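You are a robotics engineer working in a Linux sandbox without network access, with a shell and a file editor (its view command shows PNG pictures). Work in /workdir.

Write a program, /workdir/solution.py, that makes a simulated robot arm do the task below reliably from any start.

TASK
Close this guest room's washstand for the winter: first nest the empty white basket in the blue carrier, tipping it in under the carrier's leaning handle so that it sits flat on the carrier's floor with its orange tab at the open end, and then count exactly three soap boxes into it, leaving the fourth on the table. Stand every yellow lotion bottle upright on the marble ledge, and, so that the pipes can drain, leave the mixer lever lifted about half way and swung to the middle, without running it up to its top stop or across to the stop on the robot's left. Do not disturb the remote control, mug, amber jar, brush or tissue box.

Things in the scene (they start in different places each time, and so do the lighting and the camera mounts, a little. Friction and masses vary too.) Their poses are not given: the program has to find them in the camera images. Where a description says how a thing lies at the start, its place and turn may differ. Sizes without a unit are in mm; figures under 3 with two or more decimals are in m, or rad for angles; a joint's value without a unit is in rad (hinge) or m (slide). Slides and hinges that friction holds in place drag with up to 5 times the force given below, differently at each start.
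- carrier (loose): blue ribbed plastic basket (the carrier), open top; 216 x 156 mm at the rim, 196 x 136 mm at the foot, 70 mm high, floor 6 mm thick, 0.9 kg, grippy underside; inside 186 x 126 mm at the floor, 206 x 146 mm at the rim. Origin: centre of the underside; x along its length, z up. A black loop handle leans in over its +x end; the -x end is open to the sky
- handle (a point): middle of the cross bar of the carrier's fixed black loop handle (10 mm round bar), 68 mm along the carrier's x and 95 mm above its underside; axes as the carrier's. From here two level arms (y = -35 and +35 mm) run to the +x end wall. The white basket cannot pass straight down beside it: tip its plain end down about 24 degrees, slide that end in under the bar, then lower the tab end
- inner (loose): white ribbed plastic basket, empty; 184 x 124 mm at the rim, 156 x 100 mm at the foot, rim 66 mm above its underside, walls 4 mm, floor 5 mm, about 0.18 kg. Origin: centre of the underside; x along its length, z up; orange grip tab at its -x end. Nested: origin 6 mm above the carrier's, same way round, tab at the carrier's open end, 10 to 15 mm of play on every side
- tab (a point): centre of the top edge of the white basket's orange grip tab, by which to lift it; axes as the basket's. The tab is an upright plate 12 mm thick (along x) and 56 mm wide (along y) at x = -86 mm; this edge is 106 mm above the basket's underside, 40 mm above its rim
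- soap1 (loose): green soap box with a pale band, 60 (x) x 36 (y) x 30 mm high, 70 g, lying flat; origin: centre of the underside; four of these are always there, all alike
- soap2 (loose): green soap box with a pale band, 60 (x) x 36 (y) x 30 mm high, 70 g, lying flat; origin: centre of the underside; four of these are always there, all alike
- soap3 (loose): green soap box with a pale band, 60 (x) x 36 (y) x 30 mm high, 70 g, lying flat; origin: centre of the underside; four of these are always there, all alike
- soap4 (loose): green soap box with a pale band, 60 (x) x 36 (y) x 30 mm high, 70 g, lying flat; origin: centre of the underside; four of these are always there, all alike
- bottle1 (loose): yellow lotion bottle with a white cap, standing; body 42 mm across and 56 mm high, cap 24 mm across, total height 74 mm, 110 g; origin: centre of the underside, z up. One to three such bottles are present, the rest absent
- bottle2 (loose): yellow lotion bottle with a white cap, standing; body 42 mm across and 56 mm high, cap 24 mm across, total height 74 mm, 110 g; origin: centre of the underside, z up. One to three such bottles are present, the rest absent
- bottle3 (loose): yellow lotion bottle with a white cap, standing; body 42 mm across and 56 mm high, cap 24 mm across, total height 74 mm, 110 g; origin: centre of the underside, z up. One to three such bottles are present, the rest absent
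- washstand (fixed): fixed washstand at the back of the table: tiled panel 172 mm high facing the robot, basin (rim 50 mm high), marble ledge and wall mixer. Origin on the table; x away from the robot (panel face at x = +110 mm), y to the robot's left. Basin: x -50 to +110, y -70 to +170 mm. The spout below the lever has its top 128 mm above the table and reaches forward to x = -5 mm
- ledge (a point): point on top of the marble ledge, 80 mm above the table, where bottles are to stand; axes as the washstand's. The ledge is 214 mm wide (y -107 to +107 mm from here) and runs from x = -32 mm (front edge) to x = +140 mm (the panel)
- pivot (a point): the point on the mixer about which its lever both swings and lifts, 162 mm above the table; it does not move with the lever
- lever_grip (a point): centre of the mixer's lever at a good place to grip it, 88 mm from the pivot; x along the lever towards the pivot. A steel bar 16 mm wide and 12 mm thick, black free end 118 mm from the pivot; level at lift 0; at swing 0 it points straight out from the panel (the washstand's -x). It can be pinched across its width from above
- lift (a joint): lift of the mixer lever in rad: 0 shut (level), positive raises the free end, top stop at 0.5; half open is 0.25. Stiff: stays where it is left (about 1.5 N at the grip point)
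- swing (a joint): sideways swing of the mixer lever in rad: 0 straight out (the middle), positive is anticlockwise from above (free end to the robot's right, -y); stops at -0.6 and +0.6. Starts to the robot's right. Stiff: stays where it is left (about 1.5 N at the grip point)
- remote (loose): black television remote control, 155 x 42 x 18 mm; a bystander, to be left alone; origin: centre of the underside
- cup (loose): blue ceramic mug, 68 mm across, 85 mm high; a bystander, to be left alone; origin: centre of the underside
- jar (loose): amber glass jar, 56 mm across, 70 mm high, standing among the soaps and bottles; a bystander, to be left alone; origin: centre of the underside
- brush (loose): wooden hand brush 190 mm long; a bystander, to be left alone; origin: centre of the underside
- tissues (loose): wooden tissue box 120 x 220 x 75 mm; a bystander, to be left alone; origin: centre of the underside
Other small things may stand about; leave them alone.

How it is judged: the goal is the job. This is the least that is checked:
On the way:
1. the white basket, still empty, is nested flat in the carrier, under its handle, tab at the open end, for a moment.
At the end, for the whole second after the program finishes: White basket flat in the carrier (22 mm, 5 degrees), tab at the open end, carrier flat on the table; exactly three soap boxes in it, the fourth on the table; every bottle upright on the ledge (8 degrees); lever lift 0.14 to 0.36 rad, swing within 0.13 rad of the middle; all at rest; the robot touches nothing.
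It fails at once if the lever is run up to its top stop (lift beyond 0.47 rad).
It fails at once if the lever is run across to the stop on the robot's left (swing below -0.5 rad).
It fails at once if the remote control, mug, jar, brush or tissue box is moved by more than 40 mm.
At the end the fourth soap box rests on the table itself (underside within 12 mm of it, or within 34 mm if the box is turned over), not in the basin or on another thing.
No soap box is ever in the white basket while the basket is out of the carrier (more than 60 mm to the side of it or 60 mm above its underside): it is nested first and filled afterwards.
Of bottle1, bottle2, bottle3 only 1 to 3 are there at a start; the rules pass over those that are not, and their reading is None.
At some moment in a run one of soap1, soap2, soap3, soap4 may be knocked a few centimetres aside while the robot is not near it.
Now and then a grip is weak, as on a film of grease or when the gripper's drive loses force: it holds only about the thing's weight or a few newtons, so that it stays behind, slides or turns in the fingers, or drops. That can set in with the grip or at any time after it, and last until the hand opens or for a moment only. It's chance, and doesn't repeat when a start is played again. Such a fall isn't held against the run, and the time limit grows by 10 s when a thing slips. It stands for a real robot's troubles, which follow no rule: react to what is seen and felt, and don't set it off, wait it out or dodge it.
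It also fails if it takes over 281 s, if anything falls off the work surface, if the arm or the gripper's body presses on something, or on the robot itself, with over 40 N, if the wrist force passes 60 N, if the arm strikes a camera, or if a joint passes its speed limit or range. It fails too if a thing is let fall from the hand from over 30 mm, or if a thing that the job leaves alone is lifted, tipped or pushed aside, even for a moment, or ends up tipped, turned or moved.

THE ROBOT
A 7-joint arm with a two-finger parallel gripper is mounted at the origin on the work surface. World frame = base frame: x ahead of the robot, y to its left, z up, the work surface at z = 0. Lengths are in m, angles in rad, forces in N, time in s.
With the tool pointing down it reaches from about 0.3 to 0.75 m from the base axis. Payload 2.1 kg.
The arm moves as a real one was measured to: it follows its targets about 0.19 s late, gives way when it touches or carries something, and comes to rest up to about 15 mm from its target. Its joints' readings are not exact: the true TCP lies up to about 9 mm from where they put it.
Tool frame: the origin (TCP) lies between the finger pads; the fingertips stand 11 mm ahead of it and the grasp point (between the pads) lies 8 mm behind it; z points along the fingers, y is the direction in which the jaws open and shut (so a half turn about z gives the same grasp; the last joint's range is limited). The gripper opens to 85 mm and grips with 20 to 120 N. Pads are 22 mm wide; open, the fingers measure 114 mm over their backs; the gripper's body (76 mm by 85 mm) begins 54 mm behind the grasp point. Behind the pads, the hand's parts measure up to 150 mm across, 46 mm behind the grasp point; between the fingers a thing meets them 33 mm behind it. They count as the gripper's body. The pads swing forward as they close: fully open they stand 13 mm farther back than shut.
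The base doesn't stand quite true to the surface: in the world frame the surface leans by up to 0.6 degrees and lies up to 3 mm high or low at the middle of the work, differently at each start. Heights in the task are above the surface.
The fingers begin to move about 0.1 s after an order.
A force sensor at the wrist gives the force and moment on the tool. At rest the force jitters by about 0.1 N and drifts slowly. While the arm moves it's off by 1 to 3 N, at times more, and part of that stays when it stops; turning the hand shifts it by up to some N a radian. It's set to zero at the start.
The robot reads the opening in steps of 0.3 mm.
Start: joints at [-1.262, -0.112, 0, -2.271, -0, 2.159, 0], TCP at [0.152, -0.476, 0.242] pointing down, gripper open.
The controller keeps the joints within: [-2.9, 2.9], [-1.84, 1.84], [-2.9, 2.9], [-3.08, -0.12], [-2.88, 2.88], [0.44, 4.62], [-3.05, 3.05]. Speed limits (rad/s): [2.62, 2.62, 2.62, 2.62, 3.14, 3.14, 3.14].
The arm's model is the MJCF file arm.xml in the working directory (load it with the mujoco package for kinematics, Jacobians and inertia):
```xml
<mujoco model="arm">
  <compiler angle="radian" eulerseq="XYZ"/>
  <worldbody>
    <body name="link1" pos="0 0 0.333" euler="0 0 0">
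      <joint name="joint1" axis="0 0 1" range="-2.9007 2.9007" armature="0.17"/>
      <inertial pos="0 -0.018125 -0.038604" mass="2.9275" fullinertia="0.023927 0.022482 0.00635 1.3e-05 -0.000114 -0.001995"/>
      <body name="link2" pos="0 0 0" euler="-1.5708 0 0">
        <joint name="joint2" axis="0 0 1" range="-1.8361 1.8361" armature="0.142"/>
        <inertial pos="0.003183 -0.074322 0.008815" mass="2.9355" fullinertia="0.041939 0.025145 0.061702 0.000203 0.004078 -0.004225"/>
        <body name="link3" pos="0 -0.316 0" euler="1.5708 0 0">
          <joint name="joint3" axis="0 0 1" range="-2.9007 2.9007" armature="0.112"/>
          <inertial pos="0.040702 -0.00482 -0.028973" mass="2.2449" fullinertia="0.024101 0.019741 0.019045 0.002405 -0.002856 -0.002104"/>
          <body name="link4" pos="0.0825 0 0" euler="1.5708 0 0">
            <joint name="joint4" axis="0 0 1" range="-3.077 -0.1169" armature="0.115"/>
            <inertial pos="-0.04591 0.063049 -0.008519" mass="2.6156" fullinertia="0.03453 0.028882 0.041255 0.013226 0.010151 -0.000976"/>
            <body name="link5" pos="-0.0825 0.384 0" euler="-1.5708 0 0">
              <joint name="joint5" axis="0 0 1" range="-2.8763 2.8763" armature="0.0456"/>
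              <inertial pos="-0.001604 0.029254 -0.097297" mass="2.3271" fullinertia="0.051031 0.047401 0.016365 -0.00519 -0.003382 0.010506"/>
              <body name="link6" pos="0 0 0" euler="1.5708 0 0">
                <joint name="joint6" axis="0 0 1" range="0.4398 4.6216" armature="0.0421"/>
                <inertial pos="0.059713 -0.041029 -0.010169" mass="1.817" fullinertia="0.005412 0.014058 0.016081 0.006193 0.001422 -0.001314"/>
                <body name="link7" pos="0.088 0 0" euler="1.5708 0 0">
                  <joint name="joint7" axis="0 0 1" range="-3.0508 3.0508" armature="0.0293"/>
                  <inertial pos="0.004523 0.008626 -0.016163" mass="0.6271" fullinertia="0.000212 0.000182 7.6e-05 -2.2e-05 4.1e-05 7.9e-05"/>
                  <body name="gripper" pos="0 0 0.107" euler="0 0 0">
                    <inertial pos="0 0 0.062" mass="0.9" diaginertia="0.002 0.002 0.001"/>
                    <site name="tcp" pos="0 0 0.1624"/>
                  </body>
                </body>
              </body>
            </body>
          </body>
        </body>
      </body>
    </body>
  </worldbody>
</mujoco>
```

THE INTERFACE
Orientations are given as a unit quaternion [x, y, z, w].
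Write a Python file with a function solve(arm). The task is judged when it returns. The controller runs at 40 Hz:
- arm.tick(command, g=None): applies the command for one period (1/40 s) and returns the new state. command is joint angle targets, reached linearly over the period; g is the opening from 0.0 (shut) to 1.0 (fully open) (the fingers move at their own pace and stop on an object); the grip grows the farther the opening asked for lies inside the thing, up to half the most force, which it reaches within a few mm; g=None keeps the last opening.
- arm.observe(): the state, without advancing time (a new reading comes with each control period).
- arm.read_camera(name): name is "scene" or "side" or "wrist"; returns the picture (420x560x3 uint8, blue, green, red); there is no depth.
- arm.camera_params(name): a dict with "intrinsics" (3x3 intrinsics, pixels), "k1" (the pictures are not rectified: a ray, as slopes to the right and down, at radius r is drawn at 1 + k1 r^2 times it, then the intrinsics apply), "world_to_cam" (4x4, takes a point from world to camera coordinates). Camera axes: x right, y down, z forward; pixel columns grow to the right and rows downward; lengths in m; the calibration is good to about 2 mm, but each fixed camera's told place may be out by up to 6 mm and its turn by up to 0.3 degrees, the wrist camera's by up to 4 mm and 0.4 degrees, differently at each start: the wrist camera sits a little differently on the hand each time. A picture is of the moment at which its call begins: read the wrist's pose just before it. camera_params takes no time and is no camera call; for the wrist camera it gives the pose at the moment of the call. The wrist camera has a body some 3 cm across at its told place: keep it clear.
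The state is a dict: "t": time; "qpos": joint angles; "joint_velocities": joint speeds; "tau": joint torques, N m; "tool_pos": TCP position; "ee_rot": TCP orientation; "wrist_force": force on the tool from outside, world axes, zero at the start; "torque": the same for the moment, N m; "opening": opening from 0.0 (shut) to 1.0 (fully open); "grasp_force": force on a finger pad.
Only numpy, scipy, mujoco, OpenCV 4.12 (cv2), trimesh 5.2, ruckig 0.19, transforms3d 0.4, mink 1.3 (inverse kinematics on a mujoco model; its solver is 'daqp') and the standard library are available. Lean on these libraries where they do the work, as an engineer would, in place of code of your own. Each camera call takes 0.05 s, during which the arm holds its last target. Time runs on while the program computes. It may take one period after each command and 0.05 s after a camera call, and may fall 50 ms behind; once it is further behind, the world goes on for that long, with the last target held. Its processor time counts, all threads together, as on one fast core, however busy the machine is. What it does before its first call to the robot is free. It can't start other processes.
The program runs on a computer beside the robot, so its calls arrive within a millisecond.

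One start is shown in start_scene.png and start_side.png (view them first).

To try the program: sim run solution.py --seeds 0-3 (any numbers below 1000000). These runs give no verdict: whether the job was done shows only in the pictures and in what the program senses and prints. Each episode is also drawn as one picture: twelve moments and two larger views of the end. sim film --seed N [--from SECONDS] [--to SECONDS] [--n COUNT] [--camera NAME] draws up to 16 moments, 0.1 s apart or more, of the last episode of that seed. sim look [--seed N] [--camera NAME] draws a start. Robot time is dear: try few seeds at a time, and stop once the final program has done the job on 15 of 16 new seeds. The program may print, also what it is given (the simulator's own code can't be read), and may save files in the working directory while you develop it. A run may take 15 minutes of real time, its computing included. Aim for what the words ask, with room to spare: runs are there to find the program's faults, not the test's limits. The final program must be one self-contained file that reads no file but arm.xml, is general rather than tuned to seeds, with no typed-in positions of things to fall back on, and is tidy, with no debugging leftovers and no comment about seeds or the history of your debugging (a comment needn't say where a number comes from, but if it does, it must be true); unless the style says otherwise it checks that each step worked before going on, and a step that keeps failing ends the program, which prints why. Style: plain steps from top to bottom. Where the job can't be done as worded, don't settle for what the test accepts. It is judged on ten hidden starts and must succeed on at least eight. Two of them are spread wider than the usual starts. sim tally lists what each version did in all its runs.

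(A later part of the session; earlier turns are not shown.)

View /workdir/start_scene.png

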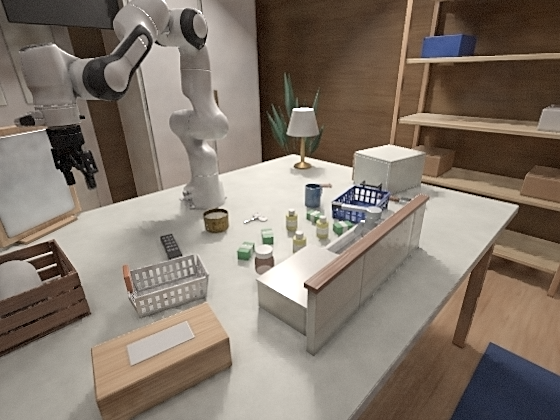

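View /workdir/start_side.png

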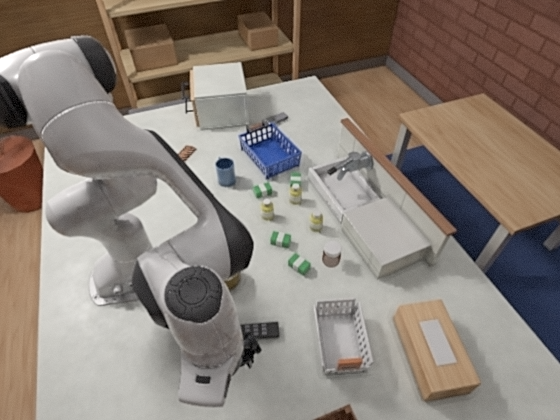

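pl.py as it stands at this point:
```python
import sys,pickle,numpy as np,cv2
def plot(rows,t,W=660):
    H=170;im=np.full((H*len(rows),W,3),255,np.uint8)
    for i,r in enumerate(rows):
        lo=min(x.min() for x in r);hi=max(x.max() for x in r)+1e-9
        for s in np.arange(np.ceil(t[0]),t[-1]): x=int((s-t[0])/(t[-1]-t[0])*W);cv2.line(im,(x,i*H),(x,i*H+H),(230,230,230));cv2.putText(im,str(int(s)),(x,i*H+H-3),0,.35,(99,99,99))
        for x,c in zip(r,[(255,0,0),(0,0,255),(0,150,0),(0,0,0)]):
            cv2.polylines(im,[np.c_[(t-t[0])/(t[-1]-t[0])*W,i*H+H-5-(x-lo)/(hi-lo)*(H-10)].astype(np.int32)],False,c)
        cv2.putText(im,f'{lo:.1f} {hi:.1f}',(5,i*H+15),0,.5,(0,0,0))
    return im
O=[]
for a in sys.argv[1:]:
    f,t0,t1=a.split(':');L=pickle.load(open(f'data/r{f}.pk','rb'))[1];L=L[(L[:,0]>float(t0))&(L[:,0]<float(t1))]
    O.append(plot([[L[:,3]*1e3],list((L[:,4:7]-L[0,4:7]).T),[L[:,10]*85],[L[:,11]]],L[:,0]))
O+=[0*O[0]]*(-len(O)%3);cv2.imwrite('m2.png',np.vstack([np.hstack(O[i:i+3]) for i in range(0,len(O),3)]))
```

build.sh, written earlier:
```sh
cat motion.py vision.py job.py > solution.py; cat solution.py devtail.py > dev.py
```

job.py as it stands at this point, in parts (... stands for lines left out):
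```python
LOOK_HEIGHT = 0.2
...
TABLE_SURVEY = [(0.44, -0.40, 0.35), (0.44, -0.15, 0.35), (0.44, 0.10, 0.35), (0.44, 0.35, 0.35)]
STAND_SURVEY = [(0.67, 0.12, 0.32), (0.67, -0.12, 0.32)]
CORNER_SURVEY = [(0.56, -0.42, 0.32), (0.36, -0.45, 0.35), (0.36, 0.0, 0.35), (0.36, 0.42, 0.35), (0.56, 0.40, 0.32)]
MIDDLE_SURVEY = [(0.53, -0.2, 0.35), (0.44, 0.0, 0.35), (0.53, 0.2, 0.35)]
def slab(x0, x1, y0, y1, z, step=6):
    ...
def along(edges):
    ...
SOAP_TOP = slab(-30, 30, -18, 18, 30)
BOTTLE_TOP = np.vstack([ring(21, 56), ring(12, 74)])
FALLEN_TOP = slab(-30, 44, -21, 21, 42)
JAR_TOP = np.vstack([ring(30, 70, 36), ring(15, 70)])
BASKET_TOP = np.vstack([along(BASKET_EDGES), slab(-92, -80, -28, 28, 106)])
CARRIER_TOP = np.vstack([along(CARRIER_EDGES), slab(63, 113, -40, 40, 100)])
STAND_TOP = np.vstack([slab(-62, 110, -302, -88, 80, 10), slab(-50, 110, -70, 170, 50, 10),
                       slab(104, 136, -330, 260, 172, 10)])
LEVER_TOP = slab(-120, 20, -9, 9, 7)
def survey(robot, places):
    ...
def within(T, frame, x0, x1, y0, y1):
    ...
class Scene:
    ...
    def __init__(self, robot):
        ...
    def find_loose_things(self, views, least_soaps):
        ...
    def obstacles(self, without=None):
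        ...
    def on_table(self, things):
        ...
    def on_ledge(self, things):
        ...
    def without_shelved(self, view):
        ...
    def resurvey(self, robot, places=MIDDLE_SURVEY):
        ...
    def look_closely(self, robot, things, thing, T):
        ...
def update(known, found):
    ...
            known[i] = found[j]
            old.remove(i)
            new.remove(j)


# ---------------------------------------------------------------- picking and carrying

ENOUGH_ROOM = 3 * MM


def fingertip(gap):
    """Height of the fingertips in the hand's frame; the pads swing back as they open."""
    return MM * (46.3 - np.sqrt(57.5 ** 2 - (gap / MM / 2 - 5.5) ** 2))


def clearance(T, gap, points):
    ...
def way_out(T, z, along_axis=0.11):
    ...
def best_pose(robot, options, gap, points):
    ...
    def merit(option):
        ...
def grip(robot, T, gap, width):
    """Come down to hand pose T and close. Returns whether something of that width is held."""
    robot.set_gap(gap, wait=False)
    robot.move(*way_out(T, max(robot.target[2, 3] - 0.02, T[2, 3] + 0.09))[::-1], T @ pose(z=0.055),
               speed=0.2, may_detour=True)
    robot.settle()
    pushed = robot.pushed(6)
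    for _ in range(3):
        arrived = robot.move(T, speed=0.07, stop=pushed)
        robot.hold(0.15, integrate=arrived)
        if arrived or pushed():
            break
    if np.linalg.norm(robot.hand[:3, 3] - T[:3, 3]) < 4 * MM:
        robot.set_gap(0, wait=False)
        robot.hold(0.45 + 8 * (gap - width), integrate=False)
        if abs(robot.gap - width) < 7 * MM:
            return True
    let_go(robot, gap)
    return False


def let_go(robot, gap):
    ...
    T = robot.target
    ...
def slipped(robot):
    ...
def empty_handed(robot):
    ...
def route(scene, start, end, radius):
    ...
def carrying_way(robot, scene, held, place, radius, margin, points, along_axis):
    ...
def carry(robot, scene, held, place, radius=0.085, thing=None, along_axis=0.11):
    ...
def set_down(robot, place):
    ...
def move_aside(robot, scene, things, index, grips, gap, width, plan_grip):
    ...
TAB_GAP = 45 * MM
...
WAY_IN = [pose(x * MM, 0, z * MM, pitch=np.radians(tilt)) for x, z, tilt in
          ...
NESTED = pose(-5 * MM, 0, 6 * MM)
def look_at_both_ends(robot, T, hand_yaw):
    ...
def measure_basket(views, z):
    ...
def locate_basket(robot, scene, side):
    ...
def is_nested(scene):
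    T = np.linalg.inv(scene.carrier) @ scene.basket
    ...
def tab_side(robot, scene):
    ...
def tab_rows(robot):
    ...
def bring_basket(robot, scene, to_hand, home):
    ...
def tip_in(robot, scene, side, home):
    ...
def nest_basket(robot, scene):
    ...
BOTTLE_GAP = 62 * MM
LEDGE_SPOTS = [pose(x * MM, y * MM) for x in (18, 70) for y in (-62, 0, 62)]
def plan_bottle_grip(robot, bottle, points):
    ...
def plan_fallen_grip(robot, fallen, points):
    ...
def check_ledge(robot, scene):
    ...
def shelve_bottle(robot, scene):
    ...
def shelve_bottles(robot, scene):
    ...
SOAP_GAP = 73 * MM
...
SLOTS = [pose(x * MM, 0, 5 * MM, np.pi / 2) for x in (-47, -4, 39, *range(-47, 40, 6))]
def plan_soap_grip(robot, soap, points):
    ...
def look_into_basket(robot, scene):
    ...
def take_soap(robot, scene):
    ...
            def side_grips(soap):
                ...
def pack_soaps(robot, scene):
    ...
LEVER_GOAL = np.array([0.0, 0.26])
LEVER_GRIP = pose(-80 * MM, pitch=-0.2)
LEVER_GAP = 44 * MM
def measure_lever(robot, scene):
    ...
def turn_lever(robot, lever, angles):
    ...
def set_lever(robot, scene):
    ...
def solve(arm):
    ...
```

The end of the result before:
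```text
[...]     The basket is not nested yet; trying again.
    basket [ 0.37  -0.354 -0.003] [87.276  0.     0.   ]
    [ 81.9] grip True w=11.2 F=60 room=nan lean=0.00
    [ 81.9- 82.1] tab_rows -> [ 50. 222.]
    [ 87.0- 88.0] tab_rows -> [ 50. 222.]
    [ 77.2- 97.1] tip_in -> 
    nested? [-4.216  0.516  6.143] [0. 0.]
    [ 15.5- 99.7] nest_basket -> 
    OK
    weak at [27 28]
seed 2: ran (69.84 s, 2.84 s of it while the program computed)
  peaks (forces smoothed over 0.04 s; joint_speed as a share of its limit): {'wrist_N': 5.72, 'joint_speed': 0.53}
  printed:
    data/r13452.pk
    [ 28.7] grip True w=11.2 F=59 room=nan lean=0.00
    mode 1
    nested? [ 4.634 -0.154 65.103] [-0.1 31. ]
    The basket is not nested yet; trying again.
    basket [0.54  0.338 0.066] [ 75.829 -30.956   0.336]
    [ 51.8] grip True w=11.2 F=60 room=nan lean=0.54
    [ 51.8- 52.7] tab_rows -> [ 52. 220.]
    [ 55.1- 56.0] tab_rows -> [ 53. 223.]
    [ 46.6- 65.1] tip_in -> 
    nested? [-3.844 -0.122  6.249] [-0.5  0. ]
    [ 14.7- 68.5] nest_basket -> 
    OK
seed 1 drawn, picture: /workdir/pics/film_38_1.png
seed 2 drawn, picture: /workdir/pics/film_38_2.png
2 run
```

```bash
cd /workdir; python pl.py 13451:26.5:33 11074:36:42; sim film --seed 1 --from 27.6 --to 30.6 --n 12 --camera wrist; sim run t2.py --seeds 1
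```

View /workdir/m2.png

```text
picture: /workdir/pics/part_0_1.png
seed 1: ran (56.83 s, 2.86 s of it while the program computed)
  peaks (forces smoothed over 0.04 s; joint_speed as a share of its limit): {'wrist_N': 5.74, 'joint_speed': 0.37}
  printed:
    data/r16368.pk
    [ 27.1] grip True w=11.2 F=60 room=nan lean=0.00
    mode 0
    nested? [-49.779  -0.479  42.171] [-0. 27.]
    The basket is not nested yet; trying again.
    basket [0.481 0.332 0.04 ] [105.721  27.005   1.388]
    [ 45.7] grip True w=11.2 F=60 room=nan lean=0.47
    [ 42.1- 52.3] tip_in -> 
    nested? [-4.249 -2.686  6.103] [-0.  0.]
    [ 14.8- 55.5] nest_basket -> 
    OK
seed 1 drawn, picture: /workdir/pics/film_39_1.png
1 run
```

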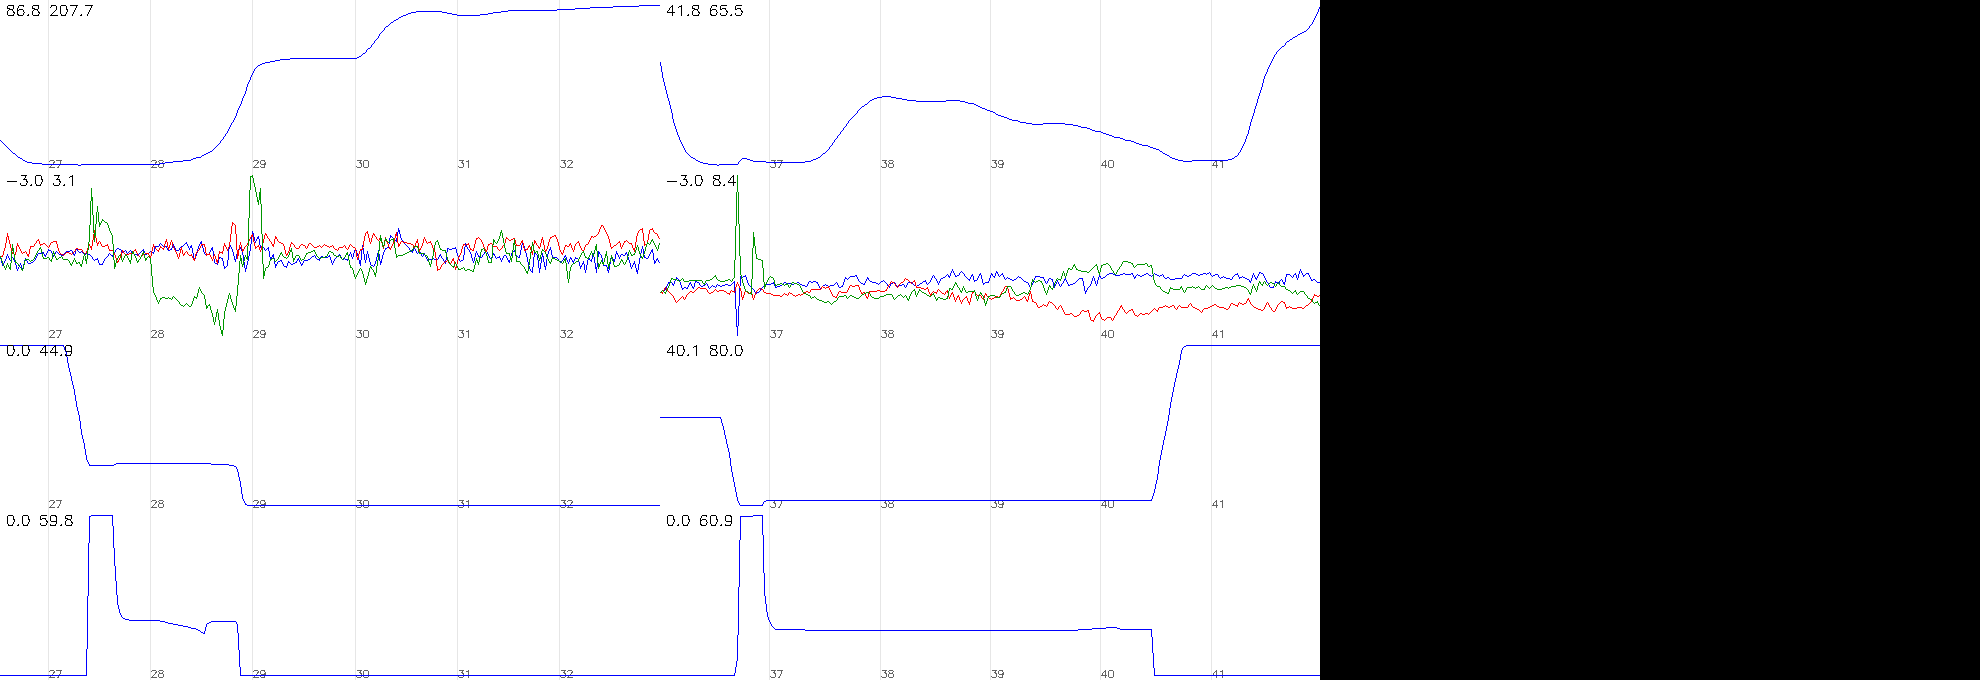

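```bash
cd /workdir; python - <<'E'
s=open('job.py').read()
s=s.replace('''    if np.linalg.norm(robot.hand[:3, 3] - T[:3, 3]) < 4 * MM:
        robot.set_gap(0, wait=False)
        robot.hold(0.45 + 8 * (gap - width), integrate=False)
        if abs(robot.gap - width) < 7 * MM:
            return True
    let_go''','''    for _ in range(3):
        if np.linalg.norm(robot.hand[:3, 3] - T[:3, 3]) > 4 * MM:
            break
        robot.set_gap(0, wait=False)
        robot.hold(0.45 + 8 * (gap - width), integrate=False)
        if abs(robot.gap - width) > 7 * MM:
            break
        if robot.state["grasp_force"] > FIRM_GRIP:
            return True
        print("The grip feels weak; gripping again.")
        robot.set_gap(gap)
        robot.settle()
    let_go''')
s=s.replace("Returns whether something of that width is held.","Returns whether something of that width is firmly held.")
s=s.replace("ENOUGH_ROOM = 3 * MM\n","ENOUGH_ROOM = 3 * MM\nFIRM_GRIP = 35.0\n")
open('job.py','w').write(s)
s=open('motion.py').read()
s='''"""Close the washstand for the winter.

The steps, run in order by solve() at the end of the file:
  0. survey the table with the wrist camera;
  1. tip the white basket into the carrier;
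  2. stand every bottle on the ledge, which also clears the way to the soap boxes;
  3. count three soap boxes into the basket;
  4. set the mixer lever.
Each step looks at its result and tries again if need be. Lengths are in m unless said otherwise.
"""
'''+s
open('motion.py','w').write(s)
E
sh build.sh; awk 'length>125{print FILENAME": "FNR": "length}' motion.py vision.py job.py; cat job.py
```

```text
vision.py: 426: 131
job.py: 460: 126


# ---------------------------------------------------------------- what is where

LOOK_HEIGHT = 0.2
# Hand places from which the wrist camera covers the table in reach, the washstand, and the corners of the table.
TABLE_SURVEY = [(0.44, -0.40, 0.35), (0.44, -0.15, 0.35), (0.44, 0.10, 0.35), (0.44, 0.35, 0.35)]
STAND_SURVEY = [(0.67, 0.12, 0.32), (0.67, -0.12, 0.32)]
CORNER_SURVEY = [(0.56, -0.42, 0.32), (0.36, -0.45, 0.35), (0.36, 0.0, 0.35), (0.36, 0.42, 0.35), (0.56, 0.40, 0.32)]
MIDDLE_SURVEY = [(0.53, -0.2, 0.35), (0.44, 0.0, 0.35), (0.53, 0.2, 0.35)]


def slab(x0, x1, y0, y1, z, step=6):
    """Points, in m, covering a level rectangle given in mm."""
    x, y = np.meshgrid(np.linspace(x0, x1, int((x1 - x0) / step) + 2), np.linspace(y0, y1, int((y1 - y0) / step) + 2))
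    return MM * np.c_[x.ravel(), y.ravel(), np.full(x.size, z)]


def along(edges):
    return np.linspace(edges[:, 0], edges[:, 1], 36).reshape(-1, 3)


# Upper surfaces, which the hand has to keep clear of.
SOAP_TOP = slab(-30, 30, -18, 18, 30)
BOTTLE_TOP = np.vstack([ring(21, 56), ring(12, 74)])
FALLEN_TOP = slab(-30, 44, -21, 21, 42)
JAR_TOP = np.vstack([ring(30, 70, 36), ring(15, 70)])
BASKET_TOP = np.vstack([along(BASKET_EDGES), slab(-92, -80, -28, 28, 106)])
CARRIER_TOP = np.vstack([along(CARRIER_EDGES), slab(63, 113, -40, 40, 100)])
STAND_TOP = np.vstack([slab(-62, 110, -302, -88, 80, 10), slab(-50, 110, -70, 170, 50, 10),
                       slab(104, 136, -330, 260, 172, 10)])
LEVER_TOP = slab(-120, 20, -9, 9, 7)


def survey(robot, places):
    """Views from the places, starting at the nearer end of the list."""
    if distance(pose(*places[-1]), robot.target) < distance(pose(*places[0]), robot.target):
        places = places[::-1]
    return [robot.look_from(pose(*place)) for place in places]


def within(T, frame, x0, x1, y0, y1):
    x, y, _ = apply(np.linalg.inv(frame), T[:3, 3]) / MM
    return x0 < x < x1 and y0 < y < y1


class Scene:
    """Poses of the things, from a survey with the wrist camera."""

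    def __init__(self, robot):
        views = survey(robot, TABLE_SURVEY) + survey(robot, STAND_SURVEY)
        robot.camera_shift = calibrate_camera(views)
        views = [view.shift_camera(robot.camera_shift) for view in views]
        self.stand = find_stand(views[-2:])
        try:
            self.find_loose_things(views, least_soaps=4)
        except Failure:
            views += survey(robot, CORNER_SURVEY)
            self.find_loose_things(views, least_soaps=3)
        self.fallen, self.shelved = [], []
        self.bottle_count = len(self.bottles)
        self.spots = [pose(*T[:3, 3]) for T in self.bottles + self.soaps]
        tops = [apply(T, JAR_TOP) for T in find_jars(views)]
        # The mug is whatever is blue outside the carrier; the remote control is dark and low.
        for colour, z, top in (("bluish", 0.075, 0.085), ("dark", 0.018, 0.02)):
            cells = cv2.morphologyEx(np.uint8(plan_view(views, colour, z) > 0.6), cv2.MORPH_OPEN, np.ones((3, 3)))
            cells = PLAN[::3, ::3][cells[::3, ::3] > 0]
            points = np.c_[cells, np.full(len(cells), top)]
            x, y, _ = np.abs(apply(np.linalg.inv(self.carrier), points)).T
            tops.append(points[(x > 0.135) | (y > 0.1)])
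        self.bystanders = np.vstack(tops)

    def find_loose_things(self, views, least_soaps):
        self.soaps = find_soaps(views, 0.0, 4 * MM)[:4]
        if len(self.soaps) < least_soaps:
            raise Failure(f"only {len(self.soaps)} soap boxes were found")
        self.table = float(np.clip(np.median([T[2, 3] for T in self.soaps]), -6 * MM, 6 * MM))
        self.soaps = [at_height(T, self.table) for T in self.soaps]
        self.bottles = find_bottles(views, self.table)
        if not self.bottles:
            raise Failure("no bottle was found")
        self.basket = find_basket(views, self.table)[0]
        self.carrier = find_carrier(views, self.table)

    def obstacles(self, without=None):
        """Points on the upper surfaces of everything known, but for the thing at pose `without`."""
        things = [(self.stand, STAND_TOP), (self.carrier, CARRIER_TOP), (self.basket, BASKET_TOP)]
        things += [(lever_pose(self.stand, swing, 0.0), LEVER_TOP) for swing in (0.15, 0.3, 0.45, 0.6)]
        things += [(T, SOAP_TOP) for T in self.soaps] + [(T, FALLEN_TOP) for T in self.fallen]
        things += [(T, BOTTLE_TOP) for T in self.bottles + self.shelved]
        return np.vstack([self.bystanders] + [apply(T, top) for T, top in things if T is not without])

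    def on_table(self, things):
        """Those of the things that are neither in the carrier nor on the washstand."""
        return [T for T in things
                if not within(T, self.carrier, -108, 108, -78, 78) and not within(T, self.stand, -55, 140, -302, 170)]

    def on_ledge(self, things):
        return [T for T in things if within(T, self.stand @ LEDGE, -32, 140, -107, 107)]

    def without_shelved(self, view):
        for T in self.shelved:
            view.hide(apply(T, BOTTLE))
        return view

    def resurvey(self, robot, places=MIDDLE_SURVEY):
        """Look again for the soap boxes and bottles on the table."""
        views = [self.without_shelved(view) for view in survey(robot, places)]
        self.soaps = self.on_table(find_soaps(views, self.table))
        self.bottles = self.on_table(find_bottles(views, self.table))
        self.fallen = self.on_table(find_fallen_bottles(views, self.table, self.bottles))

    def look_closely(self, robot, things, thing, T):
        """Look down from above hand pose T and update the things in sight.

        Returns the new index in the list `things` of the one that was at pose `thing`, or None if it is not seen."""
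        index = next(i for i, other in enumerate(things) if other is thing)
        view = self.without_shelved(robot.look_from(pose(*thing[:2, 3], thing[2, 3] + LOOK_HEIGHT, yaw_of(T))))
        soaps = [fit_edges([view], SOAP_EDGES, soap, z_spread=0.1 * MM) for soap in find_soaps([view], self.table)]
        bottles = find_bottles([view], self.table)
        update(self.soaps, self.on_table(soaps))
        update(self.bottles, self.on_table(bottles))
        if things is self.fallen:
            update(self.fallen, find_fallen_bottles([view], thing[2, 3], bottles + self.shelved))
        return None if things[index] is thing else index


def update(known, found):
    """Replace known poses by the nearest of those newly found."""
    old, new = set(range(len(known))), set(range(len(found)))
    for gap, i, j in sorted((distance(known[i], found[j]), i, j) for i in old for j in new):
        if gap < 70 * MM and i in old and j in new:
            known[i] = found[j]
            old.remove(i)
            new.remove(j)


# ---------------------------------------------------------------- picking and carrying

ENOUGH_ROOM = 3 * MM
FIRM_GRIP = 35.0


def fingertip(gap):
    """Height of the fingertips in the hand's frame; the pads swing back as they open."""
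    return MM * (46.3 - np.sqrt(57.5 ** 2 - (gap / MM / 2 - 5.5) ** 2))


def clearance(T, gap, points):
    """Least distance from the points to the hand at pose T, and to its way out along its axis."""
    x, y, z = apply(np.linalg.inv(T), points[np.hypot(*(points[:, :2] - T[:2, 3]).T) < 0.25]).T / MM
    half, tip = gap / MM / 2, fingertip(gap) / MM
    # Middle and half size along x, half size along y, underside: pads, their backs, knuckles, body, links, camera, wrist.
    parts = np.array([[0, 11, half + 8, tip], [0, 11, half + 15, tip + 10], [0, 20, half + 33, tip + 42],
                      [0, 38, 45, 62], [0, 20, 66, 62], [-65, 27, 28, 112], [0, 50, 50, 160]])[..., None]
    outside = np.stack([np.abs(x - parts[:, 0]) - parts[:, 1], np.abs(y) - parts[:, 2], parts[:, 3] - z])
    gaps = np.linalg.norm(np.maximum(outside, 0), axis=0) + np.minimum(outside.max(0), 0)
    return MM * gaps.min(initial=50)


def way_out(T, z, along_axis=0.11):
    """Hand poses that lead from T up to height z: first back along the hand's axis, then straight up."""
    back = T @ pose(z=np.clip((z - T[2, 3]) / T[2, 2], 0, along_axis))
    return [back, at_height(back, max(z, back[2, 3]))]


def best_pose(robot, options, gap, points):
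    """The reachable hand pose with most room, preferring an upright hand and little turning, and its room.

    The room is minus infinity if none is in reach."""
    def merit(option):
        T, room = option
        turn = abs(robot.wrist_yaw(T) - robot.wrist_yaw(robot.target))
        twist = abs(robot.wrist_yaw(T) - np.arctan2(T[1, 3], T[0, 3]))
        return min(room / MM, 12) - 10 * np.arccos(min(T[2, 2], 1)) - 0.3 * turn - 0.3 * twist
    for T, room in sorted(((T, clearance(T, gap, points)) for T in options), key=merit, reverse=True):
        if all(robot.reaches(P) for P in [T, *way_out(T, LOOK_HEIGHT)]):
            return T, room
    return options[0], -np.inf


def grip(robot, T, gap, width):
    """Come down to hand pose T and close. Returns whether something of that width is firmly held."""
    robot.set_gap(gap, wait=False)
    robot.move(*way_out(T, max(robot.target[2, 3] - 0.02, T[2, 3] + 0.09))[::-1], T @ pose(z=0.055),
               speed=0.2, may_detour=True)
    robot.settle()
    pushed = robot.pushed(6)
    for _ in range(3):
        arrived = robot.move(T, speed=0.07, stop=pushed)
        robot.hold(0.15, integrate=arrived)
        if arrived or pushed():
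            break
    for _ in range(3):
        if np.linalg.norm(robot.hand[:3, 3] - T[:3, 3]) > 4 * MM:
            break
        robot.set_gap(0, wait=False)
        robot.hold(0.45 + 8 * (gap - width), integrate=False)
        if abs(robot.gap - width) > 7 * MM:
            break
        if robot.state["grasp_force"] > FIRM_GRIP:
            return True
        print("The grip feels weak; gripping again.")
        robot.set_gap(gap)
        robot.settle()
    let_go(robot, gap)
    return False


def let_go(robot, gap):
    """Open to the gap and draw back to looking height."""
    robot.set_gap(gap)
    T = robot.target
    robot.move(T @ pose(z=0.02), speed=0.08)
    robot.move(*way_out(T, max(LOOK_HEIGHT, T[2, 3] + 0.06)), speed=0.25)


def slipped(robot):
    """A test for the fingers having moved from where they now hold a thing."""
    gap = robot.gap
    return lambda: abs(robot.gap - gap) > 5 * MM


def empty_handed(robot):
    """After a slip: let the fingers finish closing, and tell whether they met nothing."""
    robot.hold(0.7)
    return robot.gap < 4 * MM


def route(scene, start, end, radius):
    """Way points from start to end that keep a given distance in front of the washstand."""
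    to_stand = np.linalg.inv(scene.stand)
    a, b = apply(to_stand, start), apply(to_stand, end)
    lane, low, high = -0.07 - radius, -0.302 - radius, 0.17 + radius
    line = np.linspace(a, b, 40)
    if not np.any((line[:, 0] > lane) & (line[:, 1] > low) & (line[:, 1] < high)):
        return [start, end]
    turns = [apply(scene.stand, [lane, np.clip(p[1], low, high), p[2]]) for p in (a, b) if p[0] > lane]
    return [start, *turns, end]


def carrying_way(robot, scene, held, place, radius, margin, points, along_axis):
    """Hand poses that take the thing held over the obstacle points, to above where hand pose `place` puts it."""
    start, goal = robot.target @ held, place @ held
    way = route(scene, start[:3, 3], goal[:3, 3], radius)
    track = np.vstack([np.linspace(a, b, 25) for a, b in zip(way, way[1:])])[:, :2]
    below = (cKDTree(track).query(points[:, :2])[0] < radius - 0.035) & (points[:, 2] < 0.16)
    height = max(points[below, 2].max(initial=0.075), goal[2, 3]) + margin + min(0.1 * np.hypot(*start[:2, 2]), 0.04)
    lift = way_out(robot.target, robot.target[2, 3] + height - start[2, 3], along_axis)
    last = raised(place, height - goal[2, 3])
    first_turn, last_turn = robot.coordinates(lift[-1])[3:], robot.coordinates(last)[3:]
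    covered = np.cumsum(np.linalg.norm(np.diff(way, axis=0), axis=1) + 1e-6)
    turns = []
    for point, part in zip(way[1:-1], covered / covered[-1]):
        turn = pose(0, 0, 0, *(first_turn + part * (last_turn - first_turn)))
        turns.append(pose(*([*point[:2], height] - (turn @ held)[:3, 3])) @ turn)
    return [*lift, *turns, last]


def carry(robot, scene, held, place, radius=0.085, thing=None, along_axis=0.11):
    """Carry the thing held (its pose in the hand's frame) to above hand pose `place`.

    Returns False, with the hand empty and up, if the thing falls or has to be put back."""
    points, picked, gap = scene.obstacles(thing), robot.target, robot.gap
    # A thing that has shifted in the fingers may hang lower, so it is carried on with a larger margin.
    for margin in (0.03, radius - 0.02, radius - 0.02):
        lost = slipped(robot)
        arrived = robot.move(raised(robot.target, 0.008), speed=0.06, stop=lost)
        if arrived:
            way = carrying_way(robot, scene, held, place, radius, margin, points, along_axis)
            arrived = robot.move(*way, speed=0.22, turn_speed=1.4, stop=lost, may_detour=True)
        if arrived and not lost():
            return True
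        print("The grip has slipped.")
        if empty_handed(robot):
            robot.move(*way_out(robot.target, max(LOOK_HEIGHT, robot.target[2, 3] + 0.03)), speed=0.2)
            return False
        if distance(robot.target, picked) < 0.015:
            set_down(robot, picked)
            let_go(robot, gap + 15 * MM)
            return False
    raise Failure("the thing in the hand keeps shifting in the fingers")


def set_down(robot, place):
    """Lower the thing held towards hand pose `place` until it is borne."""
    robot.hold(0.3)
    if robot.target[2, 3] > place[2, 3] + 0.04:
        if not robot.move(raised(place, 0.02), speed=0.08, stop=robot.pushed(6)):
            robot.move(raised(robot.hand, 0.008), speed=0.08)
    robot.feel_down(raised(place, -0.01))


def move_aside(robot, scene, things, index, grips, gap, width, plan_grip):
    """Move a thing that cannot be gripped as the job needs to a free spot on the table where it can."""
    thing = things[index]
    points = scene.obstacles(thing)
    T, room = best_pose(robot, grips, gap, points)
    if room < ENOUGH_ROOM:
        return False
    held = np.linalg.inv(T) @ thing
    free = [spot for spot in scene.spots if np.hypot(*(points[:, :2] - spot[:2, 3]).T).min() > 48 * MM]
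    goals = [spot @ pose(yaw=yaw) for spot in free for yaw in np.arange(8) * np.pi / 4]
    goals = [goal for goal in goals if clearance(goal @ np.linalg.inv(held), gap, points) > 2 * ENOUGH_ROOM
             and robot.reaches(goal @ np.linalg.inv(held))]
    goal = next((goal for goal in goals if plan_grip(robot, goal, points)[1] > 2 * ENOUGH_ROOM), None)
    if goal is None or not grip(robot, T, gap, width):
        return False
    del things[index]
    if not carry(robot, scene, held, goal @ np.linalg.inv(held)):
< truncated lines 313-355 >
...cene.basket, scene.carrier) < 0.06
        views = look_at_both_ends(robot, scene.basket, yaw_of(scene.basket @ side))
        try:
            found = measure_basket(views, (scene.carrier @ NESTED)[2, 3] if in_carrier else scene.table)
        except Failure:
            if searched:
                raise
            continue
        moved, scene.basket = distance(found, scene.basket), found
        if moved > 0.06:
            views = look_at_both_ends(robot, found, yaw_of(found @ side))
            scene.basket = measure_basket(views, scene.table)
        return views


def is_nested(scene):
    T = np.linalg.inv(scene.carrier) @ scene.basket
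    return distance(T, pose()) < 20 * MM and abs(T[2, 3] - NESTED[2, 3]) < 8 * MM and T[0, 0] > 0.97 and T[2, 2] > 0.997


def tab_side(robot, scene):
    """The hand's pose on the tab, in the basket's frame: of the two ways round, one that suits the carrier too."""
    sides = [TAB_MIDDLE @ pose(yaw=turn) for turn in (-np.pi / 2, np.pi / 2)]
    sides = [side for side in sides if all(robot.reaches(T @ side) for T in (scene.basket, scene.carrier @ WAY_IN[1]))]
    if not sides:
        raise Failure("the basket's tab is out of reach")
    return min(sides, key=lambda side: abs(yaw_of(scene.carrier @ side)))


def tab_rows(robot):
    """First and last picture rows of the tab held between the fingers."""
    view = robot.picture()
    column = int(view.project(view.hand[:3, 3])[0])
    rows = np.nonzero(view.mask("orange")[170:, column - 14:column + 14].mean(1) > 0.5)[0]
    return np.percentile(rows, [0, 100]) if len(rows) else np.zeros(2)


def bring_basket(robot, scene, to_hand, home):
    """Carry the gripped basket to above the carrier. Returns whether it got there, sitting as it was gripped."""
    held, rows = np.linalg.inv(to_hand), tab_rows(robot)
    if carry(robot, scene, held, scene.carrier @ pose(-0.057, 0, 0.095) @ to_hand, 0.15, scene.basket, along_axis=0):
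        if np.abs(tab_rows(robot) - rows).max() < 9:
            return True
        print("The basket has shifted in the fingers; setting it down for a new grip.")
        if carry(robot, scene, held, home @ to_hand, 0.15, scene.basket, along_axis=0):
            set_down(robot, home @ to_hand)
            let_go(robot, TAB_GAP)
    scene.basket = at_height(robot.target @ held, scene.table)
    return False


def tip_in(robot, scene, side, home):
    """Take the basket by its tab and try to tip it into the carrier. Leaves scene.basket where it should then be."""
    if not grip(robot, scene.basket @ side, TAB_GAP, 12 * MM):
        return
    # The pads centre and square the tab; the hand can only be off along it and in height.
    _, y, z = apply(np.linalg.inv(scene.basket), robot.hand[:3, 3]) - side[:3, 3]
    to_hand = pose(0, y, z) @ side
    way = [scene.carrier @ T @ to_hand for T in WAY_IN]
    # A basket whose plain end is already down in the carrier joins the way in from there.
    x, y, z = apply(np.linalg.inv(scene.carrier) @ scene.basket, [0.092, 0, 0.066]) / MM
    if 20 < x < 103 and abs(y) < 20 and z < 88:
        nearest = np.argmin([np.linalg.norm(T[:3, 3] - robot.hand[:3, 3]) for T in way])
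        way = way[1 if x < 58 else np.clip(nearest, 2, len(way) - 2):]
    elif not bring_basket(robot, scene, to_hand, home):
        return
    scene.basket = scene.carrier @ NESTED
    lost = slipped(robot)
    robot.move(way[0], speed=0.06, turn_speed=0.6)
    robot.hold(0.3)
    pushed = robot.pushed(10)
    if robot.move(*way[1:], speed=0.05, turn_speed=0.35, stop=lambda: lost() or pushed()):
        robot.feel_down(raised(way[-1], -0.02))
    elif not empty_handed(robot):
        robot.relax()
        robot.feel_down(raised(robot.target, -0.06), limit=3)
    let_go(robot, TAB_GAP)


def nest_basket(robot, scene):
    side = tab_side(robot, scene)
    scene.carrier = find_carrier(look_at_both_ends(robot, scene.carrier, yaw_of(scene.carrier @ side)), scene.table)
    locate_basket(robot, scene, side)
    home = scene.basket
    for _ in range(4):
        tip_in(robot, scene, tab_side(robot, scene), home)
        views = locate_basket(robot, scene, side)
        if distance(scene.basket, scene.carrier) < 0.06:
            # The carrier may have been nudged.
            refit = fit_edges(views, CARRIER_EDGES, scene.carrier, z_spread=0.1 * MM, search=6 * MM)
            new, old = (edge_score(views, apply(T, CARRIER_EDGES), 1.0) for T in (refit, scene.carrier))
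            if new > 1.2 * old:
                scene.carrier = refit
        if is_nested(scene):
            scene.basket = pose(*scene.basket[:2, 3], (scene.carrier @ NESTED)[2, 3], yaw_of(scene.basket))
            return
        print("The basket is not nested yet; trying again.")
    raise Failure("the basket could not be nested in the carrier")


# ---------------------------------------------------------------- step 2: bottles onto the ledge

BOTTLE_GAP = 62 * MM
LEDGE_SPOTS = [pose(x * MM, y * MM) for x in (18, 70) for y in (-62, 0, 62)]


def plan_bottle_grip(robot, bottle, points):
    options = [bottle @ pose(z=41 * MM, yaw=yaw, pitch=lean) for yaw in np.arange(24) * np.pi / 12 for lean in (0, -0.3, 0.3)]
    return best_pose(robot, options, BOTTLE_GAP, points)


def plan_fallen_grip(robot, fallen, points):
    """The hand leans half a right angle towards the cap, so as to lean as far the other way once the bottle stands."""
    options = [fallen @ pose(6 * MM, 0, 23 * MM, pitch=np.pi / 4) @ pose(yaw=yaw) for yaw in (0, np.pi)]
    return best_pose(robot, options, BOTTLE_GAP, points)


def check_ledge(robot, scene):
    """Look at the ledge and note the bottles on it."""
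    view = robot.look_from(scene.stand @ LEDGE @ pose(0.07, 0, 0.2))
    z = (scene.stand @ LEDGE)[2, 3]
    scene.shelved = scene.on_ledge(find_bottles([view], z))
    scene.fallen = scene.on_table(scene.fallen) + scene.on_ledge(find_fallen_bottles([view], z, scene.shelved))


def shelve_bottle(robot, scene):
    """Try to stand one more bottle on the ledge. Returns whether all went as planned."""
    standing = bool(scene.bottles)
    things, plan_grip = (scene.bottles, plan_bottle_grip) if standing else (scene.fallen, plan_fallen_grip)
    thing, T, room = max(((thing, *plan_grip(robot, thing, scene.obstacles(thing))) for thing in things), key=lambda p: p[2])
    index = scene.look_closely(robot, things, thing, T if standing else pose())
    if index is None:
        return False
    thing = things[index]
    points = scene.obstacles(thing)
    T, room = plan_grip(robot, thing, points)
    if room < ENOUGH_ROOM and not standing:
        grips = [thing @ pose(0, 0, 21 * MM, yaw, lean) for yaw in (0, np.pi) for lean in (0, -0.3, 0.3)]
        return move_aside(robot, scene, things, index, grips, BOTTLE_GAP, 42 * MM, plan_grip)
    if room < 0:
        raise Failure("there is no room for the hand round a bottle")
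    held = np.linalg.inv(T) @ (thing if standing else thing @ FALLEN)
    for spot in (scene.stand @ LEDGE @ spot for spot in LEDGE_SPOTS):
        if all(distance(spot, other) > 50 * MM for other in scene.shelved + scene.fallen if other is not thing):
            options = [spot @ pose(yaw=yaw) @ np.linalg.inv(held) for yaw in np.arange(24) * np.pi / 12]
            place, room = best_pose(robot, options, BOTTLE_GAP, points)
            if room > ENOUGH_ROOM:
                break
    else:
        raise Failure("there is no free spot in reach on the ledge")
    if not grip(robot, T, BOTTLE_GAP, 42 * MM):
        return False
    del things[index]
    if not carry(robot, scene, held, place):
        return False
    set_down(robot, place)
    let_go(robot, BOTTLE_GAP)
    before = len(scene.shelved)
    check_ledge(robot, scene)
    return len(scene.shelved) > before


def shelve_bottles(robot, scene):
    for _ in range(9):
        if not (scene.bottles or scene.fallen):
            scene.resurvey(robot)
            if not (scene.bottles or scene.fallen):
                if len(scene.shelved) >= scene.bottle_count:
                    return
                scene.resurvey(robot, CORNER_SURVEY + MIDDLE_SURVEY[::-1])
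                check_ledge(robot, scene)
        elif not shelve_bottle(robot, scene):
            print("A bottle did not reach the ledge; looking again.")
            scene.resurvey(robot)
            check_ledge(robot, scene)
    raise Failure(f"only {len(scene.shelved)} of {scene.bottle_count} bottles could be stood on the ledge")


# ---------------------------------------------------------------- step 3: three soap boxes into the basket

SOAP_GAP = 73 * MM
# Boxes lie crosswise in a row; the places after the first three are for when one has landed out of line.
SLOTS = [pose(x * MM, 0, 5 * MM, np.pi / 2) for x in (-47, -4, 39, *range(-47, 40, 6))]


def plan_soap_grip(robot, soap, points):
    """End to end, so that the jaws open across the basket."""
    options = [soap @ pose(z=21 * MM, yaw=yaw, pitch=lean) for yaw in (-np.pi / 2, np.pi / 2) for lean in (0, -0.25, 0.25)]
    return best_pose(robot, options, SOAP_GAP, points)


def look_into_basket(robot, scene):
    """The green area in the basket, in box tops, and the pose of the emptiest slot."""
    view = robot.look_from(pose(*apply(scene.basket, [0, 0, LOOK_HEIGHT + 0.02]), yaw_of(robot.target)) @ pose(0.045))
    area = share([view], "green", apply(scene.basket, slab(-80, 80, -52, 52, 35, 2))) * 160 * 104 / (42 * 36)
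    slots = [scene.basket @ slot for slot in SLOTS]
    return area, min(slots, key=lambda slot: max(share([view], "green", apply(slot, slab(-30, 30, -17, 17, 30, 3))), 0.04))


def take_soap(robot, scene):
    """Grip the soap box that has most room round it. Returns its pose and the hand's, or None."""
    for _ in range(4):
        plans = [(soap, *plan_soap_grip(robot, soap, scene.obstacles(soap))) for soap in scene.soaps]
        soap, T, _ = max(plans, key=lambda plan: plan[2])
        index = scene.look_closely(robot, scene.soaps, soap, T)
        if index is None:
            return None
        plans = [plan_soap_grip(robot, soap, scene.obstacles(soap)) for soap in scene.soaps]
        (T, room), most = plans[index], max(room for _, room in plans)
        if room > ENOUGH_ROOM and room > min(most, 8 * MM) - MM:
            return (scene.soaps.pop(index), T) if grip(robot, T, SOAP_GAP, 60 * MM) else None
        if most <= ENOUGH_ROOM:
            def side_grips(soap):
                return [soap @ pose(x, 0, 22 * MM, yaw, lean)
                        for x in (0, -0.01, 0.01) for yaw in (0, np.pi) for lean in (0, -0.3, 0.3)]
            soap, T, _ = max(((soap, *best_pose(robot, side_grips(soap), 50 * MM, scene.obstacles(soap)))
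                              for soap in scene.soaps), key=lambda plan: plan[2])
            index = scene.look_closely(robot, scene.soaps, soap, T)
            if index is None or not move_aside(robot, scene, scene.soaps, index, side_grips(scene.soaps[index]),
                                               50 * MM, 36 * MM, plan_soap_grip):
                return None
    return None


def pack_soaps(robot, scene):
    count, area, slot = 0, 0.0, scene.basket @ SLOTS[0]
    for _ in range(8):
        if not scene.soaps:
            raise Failure("no soap box lies flat on the table any more")
        taken, packed = take_soap(robot, scene), False
        if taken:
            soap, T = taken
            held = np.linalg.inv(T) @ soap
            options = [slot @ pose(yaw=yaw) @ np.linalg.inv(held) for yaw in (0, np.pi)]
            options.sort(key=lambda place: -place[:3, 0] @ scene.basket[:3, 0])
            # An upright hand keeps its camera over the tab, inside the carrier's outline.
            if T[2, 2] > 0.999 and robot.reaches(options[0]):
                options = options[:1]
            place, _ = best_pose(robot, options, 68 * MM, scene.obstacles())
            released = False
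            if carry(robot, scene, held, place):
                set_down(robot, place)
                released = robot.gap > 25 * MM
                let_go(robot, 68 * MM)
            before = area
            area, slot = look_into_basket(robot, scene)
            packed = area > before + (0.15 if released else 0.45)
            count += packed
        if not packed:
            print("A soap box did not reach the basket; looking again.")
        if not packed or count == 3:
            scene.resurvey(robot)
            count = min(count, 4 - len(scene.soaps))
        if count == 3:
            if not scene.soaps:
                print("The fourth soap box is not seen lying flat on the table.")
            return
    raise Failure(f"only {count} soap boxes could be put in the basket")


# ---------------------------------------------------------------- step 4: the lever

LEVER_GOAL = np.array([0.0, 0.26])
LEVER_GRIP = pose(-80 * MM, pitch=-0.2)
LEVER_GAP = 44 * MM


def measure_lever(robot, scene):
    """The lever's frame, and its swing and lift, from two views."""
    places = [scene.stand @ pose(0.01, y, 0.28) for y in (-0.04, 0.11)]
    return find_lever([robot.look_from(T) for T in sorted(places, key=lambda T: distance(T, robot.target))], scene.stand)


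def turn_lever(robot, lever, angles):
    """With the lever in the fingers, move the hand round the pivot until the lever is at its goal."""
    stand = lever @ np.linalg.inv(lever_pose(np.eye(4), *angles))
    held = np.linalg.inv(lever) @ robot.target
    offset = angles - lever_angles(stand, robot.hand[:3, 3])
    lost, pushed, aim = slipped(robot), robot.pushed(25), angles
    # The arm gives way under the lever's drag, so each push is followed by one for what is left.
    for _ in range(4):
        left = LEVER_GOAL - offset - lever_angles(stand, robot.hand[:3, 3])
        if np.abs(left).max() < 0.01:
            break
        arc = [lever_pose(stand, *(aim + part * left)) @ held for part in np.linspace(0.2, 1, 5)]
        aim = aim + left
        if not robot.move(*arc, speed=0.03, stop=lambda: lost() or pushed(), integrate=False):
            break
        robot.hold(0.3, integrate=False)
    robot.relax()


def set_lever(robot, scene):
    for _ in range(5):
        lever, angles = measure_lever(robot, scene)
        if np.abs(angles - LEVER_GOAL).max() < 0.065:
            return angles
        if grip(robot, lever @ LEVER_GRIP, LEVER_GAP, 16 * MM):
            turn_lever(robot, lever, angles)
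            let_go(robot, LEVER_GAP)
    raise Failure("the lever could not be set")


def solve(arm):
    robot = Robot(arm)
    try:
        scene = Scene(robot)
        nest_basket(robot, scene)
        shelve_bottles(robot, scene)
        pack_soaps(robot, scene)
        swing, lift = set_lever(robot, scene)
    except Failure as failure:
        print(f"Stopped: {failure}.")
        return
    print(f"Done: basket nested, 3 soap boxes in it, {len(scene.shelved)} bottle(s) on the ledge, "
          f"lever at swing {swing:.2f} and lift {lift:.2f} rad.")
```

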